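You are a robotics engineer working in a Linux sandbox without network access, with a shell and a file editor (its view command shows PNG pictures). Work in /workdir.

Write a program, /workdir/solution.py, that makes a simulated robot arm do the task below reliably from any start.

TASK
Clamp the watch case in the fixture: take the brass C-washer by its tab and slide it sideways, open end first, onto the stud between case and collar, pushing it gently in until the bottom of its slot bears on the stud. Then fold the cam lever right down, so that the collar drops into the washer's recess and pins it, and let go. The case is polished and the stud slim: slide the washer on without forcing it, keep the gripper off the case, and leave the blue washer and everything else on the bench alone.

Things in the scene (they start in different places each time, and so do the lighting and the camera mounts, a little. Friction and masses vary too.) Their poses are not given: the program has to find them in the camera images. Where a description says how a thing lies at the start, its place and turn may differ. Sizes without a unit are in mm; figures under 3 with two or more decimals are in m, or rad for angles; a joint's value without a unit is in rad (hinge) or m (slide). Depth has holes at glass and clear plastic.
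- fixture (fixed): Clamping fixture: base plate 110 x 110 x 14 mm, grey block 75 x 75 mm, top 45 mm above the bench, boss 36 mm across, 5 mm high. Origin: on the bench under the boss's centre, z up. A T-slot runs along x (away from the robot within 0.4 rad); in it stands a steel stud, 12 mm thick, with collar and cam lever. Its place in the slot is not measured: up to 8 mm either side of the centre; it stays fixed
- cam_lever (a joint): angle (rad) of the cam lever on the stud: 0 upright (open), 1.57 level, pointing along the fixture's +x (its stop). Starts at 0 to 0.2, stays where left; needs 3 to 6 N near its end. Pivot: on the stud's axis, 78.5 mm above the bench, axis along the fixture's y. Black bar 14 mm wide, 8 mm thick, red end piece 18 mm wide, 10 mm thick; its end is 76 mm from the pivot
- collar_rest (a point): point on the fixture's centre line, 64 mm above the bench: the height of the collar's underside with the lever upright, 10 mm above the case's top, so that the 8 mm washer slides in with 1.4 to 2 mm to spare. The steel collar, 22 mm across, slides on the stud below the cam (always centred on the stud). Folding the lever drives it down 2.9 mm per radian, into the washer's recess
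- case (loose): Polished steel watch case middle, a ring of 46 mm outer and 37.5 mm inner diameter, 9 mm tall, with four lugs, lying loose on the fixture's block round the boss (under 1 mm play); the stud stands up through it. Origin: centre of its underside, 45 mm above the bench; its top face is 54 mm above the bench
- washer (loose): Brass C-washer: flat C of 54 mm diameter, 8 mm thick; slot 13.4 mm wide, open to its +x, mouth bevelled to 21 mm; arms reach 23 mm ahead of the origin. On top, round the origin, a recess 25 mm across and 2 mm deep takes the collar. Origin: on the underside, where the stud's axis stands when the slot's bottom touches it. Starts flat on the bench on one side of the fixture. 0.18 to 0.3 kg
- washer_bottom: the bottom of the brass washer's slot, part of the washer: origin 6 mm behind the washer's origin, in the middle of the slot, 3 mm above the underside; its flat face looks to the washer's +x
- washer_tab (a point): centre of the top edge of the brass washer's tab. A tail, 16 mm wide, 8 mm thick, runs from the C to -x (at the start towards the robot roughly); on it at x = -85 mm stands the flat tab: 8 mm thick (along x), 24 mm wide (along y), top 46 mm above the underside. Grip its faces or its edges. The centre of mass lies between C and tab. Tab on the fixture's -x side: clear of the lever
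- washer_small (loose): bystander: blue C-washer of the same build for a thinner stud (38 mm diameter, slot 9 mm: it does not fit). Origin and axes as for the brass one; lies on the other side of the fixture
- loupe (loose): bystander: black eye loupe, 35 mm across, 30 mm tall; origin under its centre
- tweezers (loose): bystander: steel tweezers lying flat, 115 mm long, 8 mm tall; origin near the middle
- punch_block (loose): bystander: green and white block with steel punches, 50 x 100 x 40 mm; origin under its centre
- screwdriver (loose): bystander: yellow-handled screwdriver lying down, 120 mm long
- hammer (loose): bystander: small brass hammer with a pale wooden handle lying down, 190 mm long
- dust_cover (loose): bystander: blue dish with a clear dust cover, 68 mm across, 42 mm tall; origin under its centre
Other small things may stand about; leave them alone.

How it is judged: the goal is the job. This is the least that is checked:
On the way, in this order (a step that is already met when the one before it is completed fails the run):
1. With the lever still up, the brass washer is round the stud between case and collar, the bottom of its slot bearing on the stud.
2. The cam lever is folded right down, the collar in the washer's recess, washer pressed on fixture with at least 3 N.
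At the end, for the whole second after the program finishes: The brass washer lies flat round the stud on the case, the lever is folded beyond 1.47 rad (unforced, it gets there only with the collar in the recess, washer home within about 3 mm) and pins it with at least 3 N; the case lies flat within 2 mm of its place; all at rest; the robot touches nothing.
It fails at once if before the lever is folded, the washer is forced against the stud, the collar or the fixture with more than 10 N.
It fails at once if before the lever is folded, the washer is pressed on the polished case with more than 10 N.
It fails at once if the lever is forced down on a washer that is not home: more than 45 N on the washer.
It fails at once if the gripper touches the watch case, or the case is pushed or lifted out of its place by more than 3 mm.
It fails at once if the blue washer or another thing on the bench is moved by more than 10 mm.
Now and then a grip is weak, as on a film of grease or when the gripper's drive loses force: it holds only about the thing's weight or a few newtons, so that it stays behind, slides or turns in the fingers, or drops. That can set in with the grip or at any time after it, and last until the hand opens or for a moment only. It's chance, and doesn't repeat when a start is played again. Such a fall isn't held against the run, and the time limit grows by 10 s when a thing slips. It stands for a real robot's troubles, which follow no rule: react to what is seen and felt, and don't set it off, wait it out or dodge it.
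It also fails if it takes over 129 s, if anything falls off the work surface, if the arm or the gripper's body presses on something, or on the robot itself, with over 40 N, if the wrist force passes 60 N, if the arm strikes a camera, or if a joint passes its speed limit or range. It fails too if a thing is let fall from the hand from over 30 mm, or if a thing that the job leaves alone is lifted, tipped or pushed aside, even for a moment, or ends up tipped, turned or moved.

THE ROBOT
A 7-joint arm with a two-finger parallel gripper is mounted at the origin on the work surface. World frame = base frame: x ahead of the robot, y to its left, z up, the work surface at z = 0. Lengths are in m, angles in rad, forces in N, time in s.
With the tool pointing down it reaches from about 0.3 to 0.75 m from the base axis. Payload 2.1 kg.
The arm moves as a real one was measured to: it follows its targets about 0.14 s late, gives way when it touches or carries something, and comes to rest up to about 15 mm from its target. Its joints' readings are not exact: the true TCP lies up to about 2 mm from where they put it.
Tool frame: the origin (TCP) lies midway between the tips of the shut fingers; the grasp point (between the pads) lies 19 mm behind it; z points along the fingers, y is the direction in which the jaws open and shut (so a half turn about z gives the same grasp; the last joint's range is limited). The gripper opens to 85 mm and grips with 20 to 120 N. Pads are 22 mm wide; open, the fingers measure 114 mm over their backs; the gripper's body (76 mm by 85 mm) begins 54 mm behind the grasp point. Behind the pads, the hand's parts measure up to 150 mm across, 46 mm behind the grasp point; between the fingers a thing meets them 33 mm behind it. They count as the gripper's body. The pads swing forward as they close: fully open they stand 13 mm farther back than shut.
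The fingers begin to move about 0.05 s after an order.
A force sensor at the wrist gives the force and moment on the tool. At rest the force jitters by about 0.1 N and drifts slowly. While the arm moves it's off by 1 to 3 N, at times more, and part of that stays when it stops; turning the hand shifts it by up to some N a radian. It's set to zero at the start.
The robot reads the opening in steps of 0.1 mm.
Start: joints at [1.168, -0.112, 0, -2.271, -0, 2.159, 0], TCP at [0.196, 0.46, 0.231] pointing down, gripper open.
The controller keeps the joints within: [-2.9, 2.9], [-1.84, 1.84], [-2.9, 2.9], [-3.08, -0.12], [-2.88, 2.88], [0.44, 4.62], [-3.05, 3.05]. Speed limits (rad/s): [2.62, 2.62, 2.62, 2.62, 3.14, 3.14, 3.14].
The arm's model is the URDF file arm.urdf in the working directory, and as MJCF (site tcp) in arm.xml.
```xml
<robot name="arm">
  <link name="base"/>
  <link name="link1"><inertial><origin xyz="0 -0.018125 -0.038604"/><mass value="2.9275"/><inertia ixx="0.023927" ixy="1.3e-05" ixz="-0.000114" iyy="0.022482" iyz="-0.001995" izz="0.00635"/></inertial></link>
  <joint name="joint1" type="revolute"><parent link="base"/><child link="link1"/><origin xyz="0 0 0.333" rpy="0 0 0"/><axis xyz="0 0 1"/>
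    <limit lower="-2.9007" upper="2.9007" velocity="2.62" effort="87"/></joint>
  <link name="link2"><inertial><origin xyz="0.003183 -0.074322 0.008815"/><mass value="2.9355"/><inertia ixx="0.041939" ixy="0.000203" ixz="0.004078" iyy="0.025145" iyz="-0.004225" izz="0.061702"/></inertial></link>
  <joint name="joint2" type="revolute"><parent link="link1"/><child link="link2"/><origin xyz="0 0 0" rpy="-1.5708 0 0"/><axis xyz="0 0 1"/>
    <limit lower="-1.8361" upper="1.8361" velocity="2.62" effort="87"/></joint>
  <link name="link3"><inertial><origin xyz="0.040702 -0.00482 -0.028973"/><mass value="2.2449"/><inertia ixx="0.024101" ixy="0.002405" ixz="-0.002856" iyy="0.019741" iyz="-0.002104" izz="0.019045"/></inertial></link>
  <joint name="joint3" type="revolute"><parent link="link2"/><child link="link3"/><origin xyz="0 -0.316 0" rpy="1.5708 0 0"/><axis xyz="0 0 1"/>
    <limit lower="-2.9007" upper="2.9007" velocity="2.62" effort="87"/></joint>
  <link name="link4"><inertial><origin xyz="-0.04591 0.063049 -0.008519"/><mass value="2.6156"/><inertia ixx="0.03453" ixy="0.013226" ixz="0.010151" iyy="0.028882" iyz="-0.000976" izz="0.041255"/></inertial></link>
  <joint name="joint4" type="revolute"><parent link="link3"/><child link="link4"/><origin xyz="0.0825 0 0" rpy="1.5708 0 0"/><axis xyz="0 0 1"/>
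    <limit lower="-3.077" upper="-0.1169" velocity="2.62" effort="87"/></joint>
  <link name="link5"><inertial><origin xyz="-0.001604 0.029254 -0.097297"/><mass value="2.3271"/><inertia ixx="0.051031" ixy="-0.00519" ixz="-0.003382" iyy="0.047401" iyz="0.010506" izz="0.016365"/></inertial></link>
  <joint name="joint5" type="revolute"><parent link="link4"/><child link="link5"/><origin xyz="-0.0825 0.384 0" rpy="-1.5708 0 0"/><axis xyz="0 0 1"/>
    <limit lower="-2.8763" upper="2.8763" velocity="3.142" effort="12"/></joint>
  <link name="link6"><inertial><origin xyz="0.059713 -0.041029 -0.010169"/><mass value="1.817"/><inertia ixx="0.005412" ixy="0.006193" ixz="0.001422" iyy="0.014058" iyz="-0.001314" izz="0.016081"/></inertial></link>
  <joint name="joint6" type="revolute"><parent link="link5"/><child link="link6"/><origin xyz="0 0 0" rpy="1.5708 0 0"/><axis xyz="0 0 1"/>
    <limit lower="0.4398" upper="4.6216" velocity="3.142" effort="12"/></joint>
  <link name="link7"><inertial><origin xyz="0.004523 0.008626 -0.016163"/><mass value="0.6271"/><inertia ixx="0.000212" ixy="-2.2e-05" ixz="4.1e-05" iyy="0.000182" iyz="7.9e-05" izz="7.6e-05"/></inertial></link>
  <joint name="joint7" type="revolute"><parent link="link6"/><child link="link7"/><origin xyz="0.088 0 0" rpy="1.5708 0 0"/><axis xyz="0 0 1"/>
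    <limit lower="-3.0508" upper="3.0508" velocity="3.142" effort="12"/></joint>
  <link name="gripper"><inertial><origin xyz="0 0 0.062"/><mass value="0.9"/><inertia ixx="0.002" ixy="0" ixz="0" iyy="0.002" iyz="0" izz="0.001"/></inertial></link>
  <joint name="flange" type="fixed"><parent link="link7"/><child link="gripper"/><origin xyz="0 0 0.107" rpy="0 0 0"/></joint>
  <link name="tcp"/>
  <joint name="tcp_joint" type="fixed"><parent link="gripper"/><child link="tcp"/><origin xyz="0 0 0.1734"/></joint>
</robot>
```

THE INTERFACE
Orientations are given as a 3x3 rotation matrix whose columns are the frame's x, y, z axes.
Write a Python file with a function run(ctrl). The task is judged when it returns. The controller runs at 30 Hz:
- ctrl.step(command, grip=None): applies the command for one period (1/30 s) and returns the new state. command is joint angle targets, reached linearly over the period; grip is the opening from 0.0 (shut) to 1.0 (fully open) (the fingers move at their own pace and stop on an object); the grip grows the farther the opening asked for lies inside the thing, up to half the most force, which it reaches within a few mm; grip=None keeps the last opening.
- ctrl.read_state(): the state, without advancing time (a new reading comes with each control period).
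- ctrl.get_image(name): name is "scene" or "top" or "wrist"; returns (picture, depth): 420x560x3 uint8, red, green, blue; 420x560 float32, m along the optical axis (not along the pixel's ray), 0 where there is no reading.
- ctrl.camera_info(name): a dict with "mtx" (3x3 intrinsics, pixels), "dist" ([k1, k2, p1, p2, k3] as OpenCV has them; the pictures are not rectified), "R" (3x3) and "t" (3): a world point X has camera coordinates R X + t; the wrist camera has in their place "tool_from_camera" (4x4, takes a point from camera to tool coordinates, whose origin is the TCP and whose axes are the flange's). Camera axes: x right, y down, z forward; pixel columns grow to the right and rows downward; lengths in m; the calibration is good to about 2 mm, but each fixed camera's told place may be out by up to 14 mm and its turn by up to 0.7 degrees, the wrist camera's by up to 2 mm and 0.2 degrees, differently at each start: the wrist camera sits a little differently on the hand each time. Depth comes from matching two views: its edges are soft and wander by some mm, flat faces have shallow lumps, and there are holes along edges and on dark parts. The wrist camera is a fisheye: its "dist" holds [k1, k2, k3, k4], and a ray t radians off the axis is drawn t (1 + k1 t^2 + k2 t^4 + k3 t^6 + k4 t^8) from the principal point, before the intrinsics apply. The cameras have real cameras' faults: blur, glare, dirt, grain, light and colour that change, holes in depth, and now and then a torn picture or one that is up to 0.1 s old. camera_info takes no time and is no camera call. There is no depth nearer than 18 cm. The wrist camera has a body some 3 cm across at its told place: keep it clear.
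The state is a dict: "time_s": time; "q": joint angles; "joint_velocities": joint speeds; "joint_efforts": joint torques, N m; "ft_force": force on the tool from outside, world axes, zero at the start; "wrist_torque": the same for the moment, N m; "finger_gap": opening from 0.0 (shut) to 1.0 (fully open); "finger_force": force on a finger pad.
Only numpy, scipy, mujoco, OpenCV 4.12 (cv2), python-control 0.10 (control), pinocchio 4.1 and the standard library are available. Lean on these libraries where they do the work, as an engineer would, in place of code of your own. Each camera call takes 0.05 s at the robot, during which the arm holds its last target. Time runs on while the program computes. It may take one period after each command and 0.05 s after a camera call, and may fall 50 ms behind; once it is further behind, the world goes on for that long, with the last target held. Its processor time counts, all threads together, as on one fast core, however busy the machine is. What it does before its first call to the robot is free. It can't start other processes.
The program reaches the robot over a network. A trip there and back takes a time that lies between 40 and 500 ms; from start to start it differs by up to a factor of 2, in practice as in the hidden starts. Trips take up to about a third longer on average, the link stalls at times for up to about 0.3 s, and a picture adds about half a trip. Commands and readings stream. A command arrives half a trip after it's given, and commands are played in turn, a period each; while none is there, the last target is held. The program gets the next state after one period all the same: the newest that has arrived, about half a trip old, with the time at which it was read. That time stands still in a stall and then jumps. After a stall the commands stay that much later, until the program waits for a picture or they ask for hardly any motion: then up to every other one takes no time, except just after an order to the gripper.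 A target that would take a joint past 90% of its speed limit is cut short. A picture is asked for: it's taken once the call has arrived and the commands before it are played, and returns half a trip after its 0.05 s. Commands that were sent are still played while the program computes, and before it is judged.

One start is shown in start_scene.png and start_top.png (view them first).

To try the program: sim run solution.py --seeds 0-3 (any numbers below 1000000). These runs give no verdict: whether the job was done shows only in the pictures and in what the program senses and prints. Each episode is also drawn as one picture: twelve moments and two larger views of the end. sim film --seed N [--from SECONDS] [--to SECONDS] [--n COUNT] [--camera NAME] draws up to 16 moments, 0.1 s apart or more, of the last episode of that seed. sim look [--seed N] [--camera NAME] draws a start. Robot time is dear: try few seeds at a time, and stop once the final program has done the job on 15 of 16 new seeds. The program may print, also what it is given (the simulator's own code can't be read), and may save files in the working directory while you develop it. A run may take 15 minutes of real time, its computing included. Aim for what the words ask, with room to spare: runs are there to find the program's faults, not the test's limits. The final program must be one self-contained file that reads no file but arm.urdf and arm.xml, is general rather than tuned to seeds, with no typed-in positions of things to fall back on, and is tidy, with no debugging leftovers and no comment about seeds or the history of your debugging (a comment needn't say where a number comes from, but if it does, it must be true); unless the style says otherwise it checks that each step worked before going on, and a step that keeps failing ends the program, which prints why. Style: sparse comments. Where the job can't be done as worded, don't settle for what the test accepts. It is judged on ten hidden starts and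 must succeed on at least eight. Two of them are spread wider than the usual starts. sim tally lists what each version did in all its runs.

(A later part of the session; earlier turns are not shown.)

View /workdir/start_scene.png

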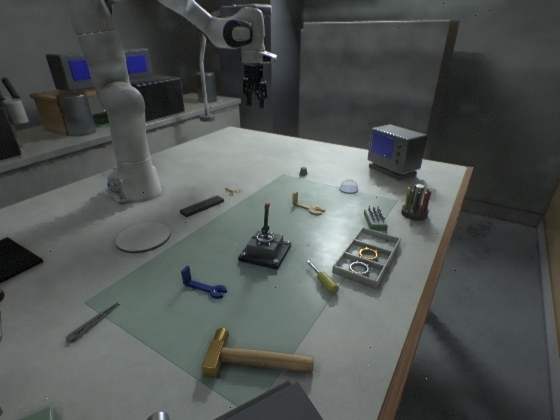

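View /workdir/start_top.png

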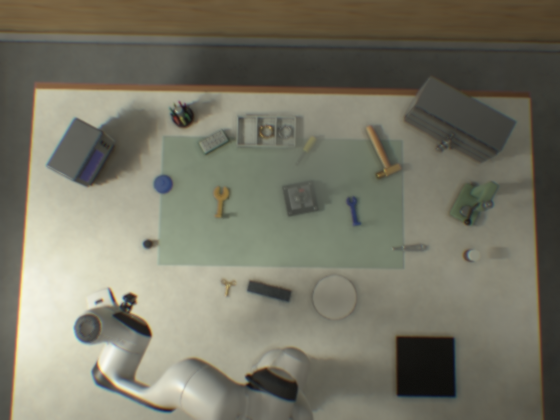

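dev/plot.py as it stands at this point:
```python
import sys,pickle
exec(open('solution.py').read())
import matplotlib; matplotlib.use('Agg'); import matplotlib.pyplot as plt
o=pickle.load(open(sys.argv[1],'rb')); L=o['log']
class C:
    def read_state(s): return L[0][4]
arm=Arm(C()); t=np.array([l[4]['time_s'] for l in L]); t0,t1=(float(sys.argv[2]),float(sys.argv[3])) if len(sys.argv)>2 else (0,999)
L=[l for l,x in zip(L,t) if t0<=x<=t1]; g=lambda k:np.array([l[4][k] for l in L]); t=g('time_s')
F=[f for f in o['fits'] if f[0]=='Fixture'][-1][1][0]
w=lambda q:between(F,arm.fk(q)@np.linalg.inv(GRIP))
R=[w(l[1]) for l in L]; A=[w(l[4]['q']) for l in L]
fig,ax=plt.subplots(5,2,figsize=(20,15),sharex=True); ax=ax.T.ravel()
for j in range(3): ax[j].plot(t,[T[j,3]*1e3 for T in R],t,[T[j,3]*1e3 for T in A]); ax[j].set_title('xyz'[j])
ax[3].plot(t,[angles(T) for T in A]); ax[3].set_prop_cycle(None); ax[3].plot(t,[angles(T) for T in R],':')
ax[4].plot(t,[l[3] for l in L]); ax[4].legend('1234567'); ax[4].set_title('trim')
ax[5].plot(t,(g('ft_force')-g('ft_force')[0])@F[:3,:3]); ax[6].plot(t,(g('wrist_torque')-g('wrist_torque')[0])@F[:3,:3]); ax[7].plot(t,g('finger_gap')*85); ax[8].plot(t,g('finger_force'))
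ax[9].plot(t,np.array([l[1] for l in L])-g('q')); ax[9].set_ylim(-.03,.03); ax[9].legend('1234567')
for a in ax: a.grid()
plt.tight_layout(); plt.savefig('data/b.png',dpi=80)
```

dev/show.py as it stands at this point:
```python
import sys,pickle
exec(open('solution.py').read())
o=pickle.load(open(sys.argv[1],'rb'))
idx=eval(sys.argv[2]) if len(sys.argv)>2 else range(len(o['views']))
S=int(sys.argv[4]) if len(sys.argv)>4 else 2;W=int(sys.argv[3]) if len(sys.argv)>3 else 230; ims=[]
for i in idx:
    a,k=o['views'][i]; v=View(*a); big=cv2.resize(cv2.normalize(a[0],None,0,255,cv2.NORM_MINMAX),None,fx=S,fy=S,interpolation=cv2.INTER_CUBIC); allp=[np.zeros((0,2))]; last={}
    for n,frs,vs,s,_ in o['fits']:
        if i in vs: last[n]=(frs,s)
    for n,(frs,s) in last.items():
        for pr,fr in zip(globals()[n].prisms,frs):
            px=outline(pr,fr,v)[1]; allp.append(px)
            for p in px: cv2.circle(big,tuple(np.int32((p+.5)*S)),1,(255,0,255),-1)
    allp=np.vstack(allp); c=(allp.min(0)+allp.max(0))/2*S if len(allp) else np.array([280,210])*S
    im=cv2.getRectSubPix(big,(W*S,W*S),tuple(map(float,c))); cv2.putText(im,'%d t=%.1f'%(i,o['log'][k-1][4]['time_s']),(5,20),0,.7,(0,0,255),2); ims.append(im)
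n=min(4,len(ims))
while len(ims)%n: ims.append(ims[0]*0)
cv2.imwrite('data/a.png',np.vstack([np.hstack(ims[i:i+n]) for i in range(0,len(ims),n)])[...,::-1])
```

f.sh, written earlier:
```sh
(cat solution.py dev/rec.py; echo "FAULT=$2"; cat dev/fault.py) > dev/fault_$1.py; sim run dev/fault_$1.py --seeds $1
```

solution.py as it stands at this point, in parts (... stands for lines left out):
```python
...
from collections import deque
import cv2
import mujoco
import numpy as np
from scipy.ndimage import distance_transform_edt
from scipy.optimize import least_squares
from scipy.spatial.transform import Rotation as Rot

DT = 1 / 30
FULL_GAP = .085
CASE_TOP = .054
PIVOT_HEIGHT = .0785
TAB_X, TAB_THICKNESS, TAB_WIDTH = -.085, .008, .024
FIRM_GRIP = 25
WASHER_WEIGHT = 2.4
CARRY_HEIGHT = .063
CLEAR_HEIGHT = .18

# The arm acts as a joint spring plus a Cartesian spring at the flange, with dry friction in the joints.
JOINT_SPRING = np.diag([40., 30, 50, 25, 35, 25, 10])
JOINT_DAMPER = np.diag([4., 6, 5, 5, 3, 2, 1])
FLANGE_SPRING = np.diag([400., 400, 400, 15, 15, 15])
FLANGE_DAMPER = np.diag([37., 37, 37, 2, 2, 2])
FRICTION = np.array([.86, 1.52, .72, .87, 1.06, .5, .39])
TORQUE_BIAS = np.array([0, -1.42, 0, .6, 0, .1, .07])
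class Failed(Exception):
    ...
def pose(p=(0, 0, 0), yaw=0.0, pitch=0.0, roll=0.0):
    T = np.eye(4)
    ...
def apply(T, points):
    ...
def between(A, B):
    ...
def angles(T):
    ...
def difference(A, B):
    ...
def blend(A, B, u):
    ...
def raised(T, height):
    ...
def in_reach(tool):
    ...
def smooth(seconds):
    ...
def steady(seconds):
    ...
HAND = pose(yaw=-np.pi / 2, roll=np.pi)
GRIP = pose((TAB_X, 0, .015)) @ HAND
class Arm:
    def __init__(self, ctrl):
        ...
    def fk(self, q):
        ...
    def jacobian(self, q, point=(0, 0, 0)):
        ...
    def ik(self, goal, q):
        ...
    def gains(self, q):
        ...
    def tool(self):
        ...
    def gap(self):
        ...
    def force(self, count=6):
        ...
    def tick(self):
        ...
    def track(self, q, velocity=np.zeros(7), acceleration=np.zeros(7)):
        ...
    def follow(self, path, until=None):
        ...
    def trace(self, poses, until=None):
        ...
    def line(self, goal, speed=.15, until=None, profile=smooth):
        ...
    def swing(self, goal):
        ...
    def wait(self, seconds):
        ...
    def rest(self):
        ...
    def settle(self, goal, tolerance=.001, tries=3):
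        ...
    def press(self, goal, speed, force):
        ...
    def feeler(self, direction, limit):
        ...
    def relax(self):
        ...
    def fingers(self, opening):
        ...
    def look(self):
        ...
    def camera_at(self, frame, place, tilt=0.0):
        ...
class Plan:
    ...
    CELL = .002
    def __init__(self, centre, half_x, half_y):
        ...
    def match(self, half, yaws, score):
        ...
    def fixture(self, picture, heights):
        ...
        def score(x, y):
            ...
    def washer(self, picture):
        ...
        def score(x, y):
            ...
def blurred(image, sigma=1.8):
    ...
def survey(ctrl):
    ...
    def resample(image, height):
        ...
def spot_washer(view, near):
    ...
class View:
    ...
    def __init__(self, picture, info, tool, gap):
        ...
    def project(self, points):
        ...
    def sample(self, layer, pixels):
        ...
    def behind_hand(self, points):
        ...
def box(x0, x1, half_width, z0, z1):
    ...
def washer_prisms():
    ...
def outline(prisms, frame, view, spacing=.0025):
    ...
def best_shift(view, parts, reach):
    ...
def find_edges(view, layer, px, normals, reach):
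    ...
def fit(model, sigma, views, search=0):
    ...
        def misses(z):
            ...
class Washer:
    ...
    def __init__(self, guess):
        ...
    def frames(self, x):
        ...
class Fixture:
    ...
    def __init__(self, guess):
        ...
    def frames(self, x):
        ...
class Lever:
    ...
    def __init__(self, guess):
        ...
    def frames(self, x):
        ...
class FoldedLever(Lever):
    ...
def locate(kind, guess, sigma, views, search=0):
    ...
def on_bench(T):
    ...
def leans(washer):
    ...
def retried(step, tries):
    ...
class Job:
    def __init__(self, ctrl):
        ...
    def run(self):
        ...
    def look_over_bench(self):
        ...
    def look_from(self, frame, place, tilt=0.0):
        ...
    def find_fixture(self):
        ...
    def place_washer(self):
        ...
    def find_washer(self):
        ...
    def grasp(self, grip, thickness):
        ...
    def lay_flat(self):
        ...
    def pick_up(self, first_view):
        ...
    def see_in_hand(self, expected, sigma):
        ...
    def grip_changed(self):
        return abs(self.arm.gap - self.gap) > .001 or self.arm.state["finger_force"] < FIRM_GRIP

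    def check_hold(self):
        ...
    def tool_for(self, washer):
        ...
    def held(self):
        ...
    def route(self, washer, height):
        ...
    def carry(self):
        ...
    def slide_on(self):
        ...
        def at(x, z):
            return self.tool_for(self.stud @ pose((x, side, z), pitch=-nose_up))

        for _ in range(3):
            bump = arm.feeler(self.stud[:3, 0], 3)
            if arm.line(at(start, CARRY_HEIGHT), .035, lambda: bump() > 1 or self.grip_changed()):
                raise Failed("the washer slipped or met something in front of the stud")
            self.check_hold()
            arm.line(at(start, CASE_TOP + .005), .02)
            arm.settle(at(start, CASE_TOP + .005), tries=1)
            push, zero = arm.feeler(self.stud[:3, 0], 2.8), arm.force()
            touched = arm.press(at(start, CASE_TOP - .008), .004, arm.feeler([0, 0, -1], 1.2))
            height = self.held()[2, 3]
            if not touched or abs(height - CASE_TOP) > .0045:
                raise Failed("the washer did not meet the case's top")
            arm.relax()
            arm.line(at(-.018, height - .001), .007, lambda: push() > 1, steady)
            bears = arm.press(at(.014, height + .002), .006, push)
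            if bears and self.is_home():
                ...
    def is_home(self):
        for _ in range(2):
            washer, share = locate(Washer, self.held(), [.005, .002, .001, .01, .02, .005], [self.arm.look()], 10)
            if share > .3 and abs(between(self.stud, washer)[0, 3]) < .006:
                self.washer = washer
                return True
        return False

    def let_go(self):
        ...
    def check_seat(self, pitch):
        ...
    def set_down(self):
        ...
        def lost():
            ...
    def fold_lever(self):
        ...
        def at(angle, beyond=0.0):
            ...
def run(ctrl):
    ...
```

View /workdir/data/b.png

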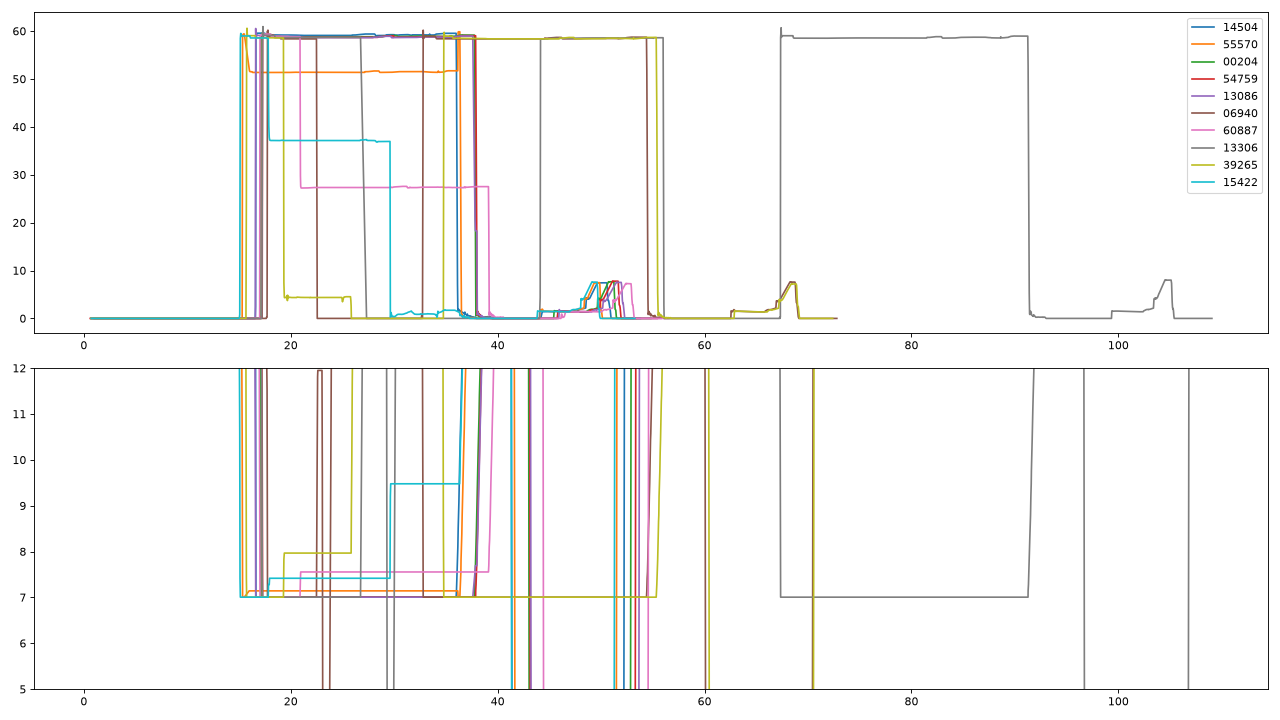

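```bash
cd /workdir; python - <<'E'
s=open('solution.py').read()
def rep(a,b,n=1):
    global s
    assert s.count(a)==n,a
    s=s.replace(a,b)
rep("FIRM_GRIP = 25","FIRM_GRIP = 12")
rep("abs(self.arm.gap - self.gap) > .001 or","abs(self.arm.gap - self.gap) > .0012 or")
rep("abs(between(self.stud, washer)[0, 3]) < .006","abs(between(self.stud, washer)[0, 3]) < .0045")
rep('''            if bears and self.is_home():''','''            if self.grip_changed():     # a loosely held washer tips and drags under the collar
                bears = arm.press(at(.014, height + .002), .004, lambda: push() / 1.4)
            if bears and self.is_home():''')
open('solution.py','w').write(s)
E
bash dev/f.sh 10 "('see_in_hand',0,10,None)"; bash dev/f.sh 11 "('slide_on',5.6,13,None)"; bash dev/f.sh 12 "('carry',2.0,8.6,.07)"
```

```text
seed 10: ran (72.43 s, 0.93 s of it while the program computed)
  peaks (forces smoothed over 0.04 s; joint_speed as a share of its limit): {'wrist_N': 15.02, 'joint_speed': 0.4}
  printed:
          match 0.91 [650. -54.   0.] [-0.3  0.   0. ]
          match 0.98 [436. 256.   0.] [0. 0. 0.]
      9.1 find_fixture [649.6 -61.1   0. ] [-0.282  0.     0.   ] d=-3.6 shares [0.81 0.8  0.59 0.82] a=0.13
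          match 0.98 [436. 244.   0.] [0. 0. 0.]
     12.4 find_washer [467.  244.8  -1.4] [-0.003  0.     0.   ] [1.]
     18.5 grasp 
     19.0 see_in_hand [-1.1  1.3 -0.3] [0.001 0.001 0.   ] 0.90
     23.6 set_down 
    Trying again: the washer slipped in the fingers.
          match 0.98 [437.3 245.2   0. ] [0. 0. 0.]
     26.9 find_washer [468.9 244.4  -1.4] [-0.013  0.     0.   ] [1.   0.95 0.9  1.  ]
     32.0 grasp 
     32.5 see_in_hand [-0.9  1.7 -0.4] [0.001 0.001 0.001] 0.90
     34.4 see_in_hand [-0.  -0.  -0.5] [0.    0.    0.001] 0.87
     38.4 see_in_hand [0.1 0.7 0.4] [ 0.001 -0.001  0.009] 0.86
     40.8 see_in_hand [ 0.1  0.5 -0.2] [ 0.001 -0.     0.009] 0.72
     44.6 press True 1.34 [-32.6   0.5  53.6] [-0.001 -0.015  0.002]
     52.3 press True 1.17 [ 0.2 -0.  54.2] [ 0.001  0.004 -0.003]
     52.7 is_home True seen [-1.4  2.8 54.3] [ 0.008  0.003 -0.002] 0.69 fk [ 0.2 -0.  54.2] [ 0.001  0.004 -0.003]
     58.0 check_seat [ 0.3  1.2 55.1] [-0.024 -0.103  0.002] 0.74
     66.7 press True 1.25 [64.3 -0.2 81.7] [-1.571 -0.001 -2.94 ]
     70.9 check_seat [ 1.8  0.  52.7] [-0.031  0.008  0.   ] 0.69
     70.9 fold_lever [ 1.6  0.5 78.5] [ 0.     0.077 -0.   ] 0.90
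    The washer is home and the lever is down.
    data/r_15323.pkl
seed 10 drawn, picture: /workdir/pics/film_19_10.png
1 run
seed 11: ran (132.55 s, 1.56 s of it while the program computed)
  peaks (forces smoothed over 0.04 s; joint_speed as a share of its limit): {'wrist_N': 17.21, 'joint_speed': 0.41}
  printed:
          match 0.88 [584. -50.   0.] [-0.4  0.   0. ]
          match 0.96 [440. 164.   0.] [0.24 0.   0.  ]
      9.7 find_fixture [604.4 -49.8   0. ] [-0.375  0.     0.   ] d=7.5 shares [0.89 0.88 0.62 0.81] a=0.09
          match 0.97 [462. 160.   0.] [0.24 0.   0.  ]
     12.6 find_washer [491.4 166.1  -0.3] [0.177 0.    0.   ] [0.94]
     20.1 grasp 
     20.7 see_in_hand [ 0.2  1.6 -0.2] [0.001 0.    0.   ] 0.86
     22.6 see_in_hand [0.  0.2 1. ] [0.001 0.    0.005] 0.79
     25.9 see_in_hand [0.2 0.8 1.9] [ 0.001 -0.001  0.011] 0.70
     28.6 see_in_hand [0.2 0.7 1.5] [ 0.001 -0.001  0.012] 0.75
     32.8 press True 1.46 [-33.9   0.4  52.5] [-0.    -0.013  0.002]
     34.7 press True 1.48 [-33.4   0.2  52.3] [ 0.002  0.001 -0.003]
     35.2 press True 1.05 [-33.4   0.2  52.3] [ 0.002  0.001 -0.003]
     36.4 is_home False seen [-27.2   1.5  54. ] [ 0.003 -0.018 -0.003] 0.47 fk [-33.4   0.2  52.3] [ 0.002  0.001 -0.003]
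     47.7 set_down 
    Trying again: the washer slipped or met something in front of the stud.
          match 0.41 [460.3  24.4   0. ] [-1.2  0.   0. ]
          match 0.80 [584. -48.   0.] [-0.4  0.   0. ]
          match 0.96 [506. -16.   0.] [-0.36  0.    0.  ]
     58.2 find_washer FAILED the brass washer is not where it was last seen gap 40.0 force 0
     58.2 set_down 
    Trying again: the brass washer is not where it was last seen.
          match 0.87 [530. -22.   0.] [-0.36  0.    0.  ]
     61.8 find_washer [554.5 -30.4  36.2] [-0.368 -0.462 -0.036] [0.86 0.85 0.86 0.88 0.82]
     70.0 grasp 
     80.3 set_down 
          match 0.98 [462.1 141.9   0. ] [0.12 0.   0.  ]
     85.7 find_washer [493.7 146.7  -1.2] [0.132 0.    0.   ] [0.85 0.86 0.88 0.82 0.97]
     91.8 grasp 
     92.5 see_in_hand [ 0.2  2.  -0.1] [0.001 0.    0.   ] 0.89
     94.3 see_in_hand [0.1 0.3 1. ] [0.001 0.    0.006] 0.84
     97.5 see_in_hand [0.2 0.8 1.8] [ 0.001 -0.001  0.011] 0.67
    100.5 see_in_hand [0.2 0.7 1.3] [ 0.001 -0.001  0.012] 0.75
    104.3 press True 1.40 [-32.8   0.7  53.9] [ 0.    -0.014  0.002]
    111.7 press True 1.35 [-1.6  0.  54.3] [ 0.003  0.002 -0.004]
    112.3 is_home True seen [-1.1  2.3 54.1] [ 0.006  0.004 -0.003] 0.73 fk [-1.6  0.  54.3] [ 0.003  0.002 -0.004]
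    117.7 check_seat [ 1.3  0.7 54.8] [-0.015 -0.099  0.001] 0.76
    126.5 press True 1.31 [62.4 -0.1 81.7] [-1.572 -0.003 -2.946]
    130.9 check_seat [ 2.4  0.1 53.3] [-0.026  0.003 -0.   ] 0.67
    130.9 fold_lever [ 1.7  1.2 78.3] [0.    0.044 0.   ] 0.75
    The washer is home and the lever is down.
    data/r_95150.pkl
seed 11 drawn, picture: /workdir/pics/film_20_11.png
1 run
seed 12: ran (82.7 s, 0.6 s of it while the program computed)
  peaks (forces smoothed over 0.04 s; joint_speed as a share of its limit): {'wrist_N': 16.95, 'joint_speed': 0.42}
  printed:
          match 0.87 [582. 128.   0.] [-0.3  0.   0. ]
          match 0.97 [470. 404.   0.] [0.24 0.   0.  ]
      9.1 find_fixture [578.3 115.1   0. ] [-0.255  0.     0.   ] d=2.7 shares [0.85 0.83 0.51 0.81] a=0.17
          match 0.97 [462. 390.   0.] [0.24 0.   0.  ]
     12.1 find_washer [492.9 398.7   0.2] [0.263 0.    0.   ] [0.97]
     17.2 grasp 
     17.7 see_in_hand [0.1 1.4 0. ] [-0.001 -0.001 -0.   ] 0.78
     22.3 set_down 
    Trying again: the washer slipped in the fingers.
          match 0.97 [467.  393.3   0. ] [0.24 0.   0.  ]
     25.5 find_washer [497.6 400.5   0. ] [0.254 0.    0.   ] [0.97 0.93 0.78 0.99]
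     30.5 grasp 
     31.0 see_in_hand [-0.   1.6 -0.1] [-0.001 -0.001 -0.   ] 0.80
     32.6 see_in_hand [ 0. -0.  1.] [-0.    -0.    -0.001] 0.67
     36.5 set_down 
    Trying again: the washer slipped on the way.
          match 0.96 [458.1 171.7   0. ] [-0.12  0.    0.  ]
     39.2 find_washer [491.1 169.4  -0.5] [-0.114  0.     0.   ] [0.99 0.94 0.8  0.67 0.95]
     44.2 grasp 
     44.7 see_in_hand [-0.3  1.7  0. ] [0. 0. 0.] 0.82
     46.5 see_in_hand [0.  0.2 2.5] [ 0.001 -0.     0.003] 0.63
     48.8 see_in_hand [0.2 0.8 2.8] [ 0.001 -0.001  0.012] 0.70
     51.3 see_in_hand [0.1 0.4 1.2] [ 0.    -0.     0.007] 0.76
     54.9 press True 1.31 [-33.    1.1  53.9] [-0.001 -0.013  0.005]
     62.5 press True 1.25 [-0.4  0.1 54.4] [ 0.003  0.001 -0.005]
     63.0 is_home True seen [ 0.2  1.7 54.4] [ 0.008  0.002 -0.005] 0.71 fk [-0.5  0.1 54.4] [ 0.003  0.001 -0.005]
     68.2 check_seat [ 0.5  0.6 55.5] [-0.006 -0.106 -0.   ] 0.76
     77.1 press True 1.29 [62.6 -0.  81.8] [-1.571 -0.004 -2.943]
     81.2 check_seat [ 1.2  0.7 54. ] [-0.009 -0.002 -0.   ] 0.67
     81.2 fold_lever [ 1.   0.6 78.5] [0.    0.059 0.   ] 0.69
    The washer is home and the lever is down.
    data/r_21894.pkl
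seed 12 drawn, picture: /workdir/pics/film_21_12.png
1 run
```

```bash
cd /workdir; python dev/plot.py data/r_95150.pkl 28 49; cp data/b.png data/c.png; python dev/plot.py data/r_21894.pkl 16 37; python dev/show.py data/r_21894.pkl "range(4,16)"
```

View /workdir/data/c.png

View /workdir/data/b.png

View /workdir/data/a.png

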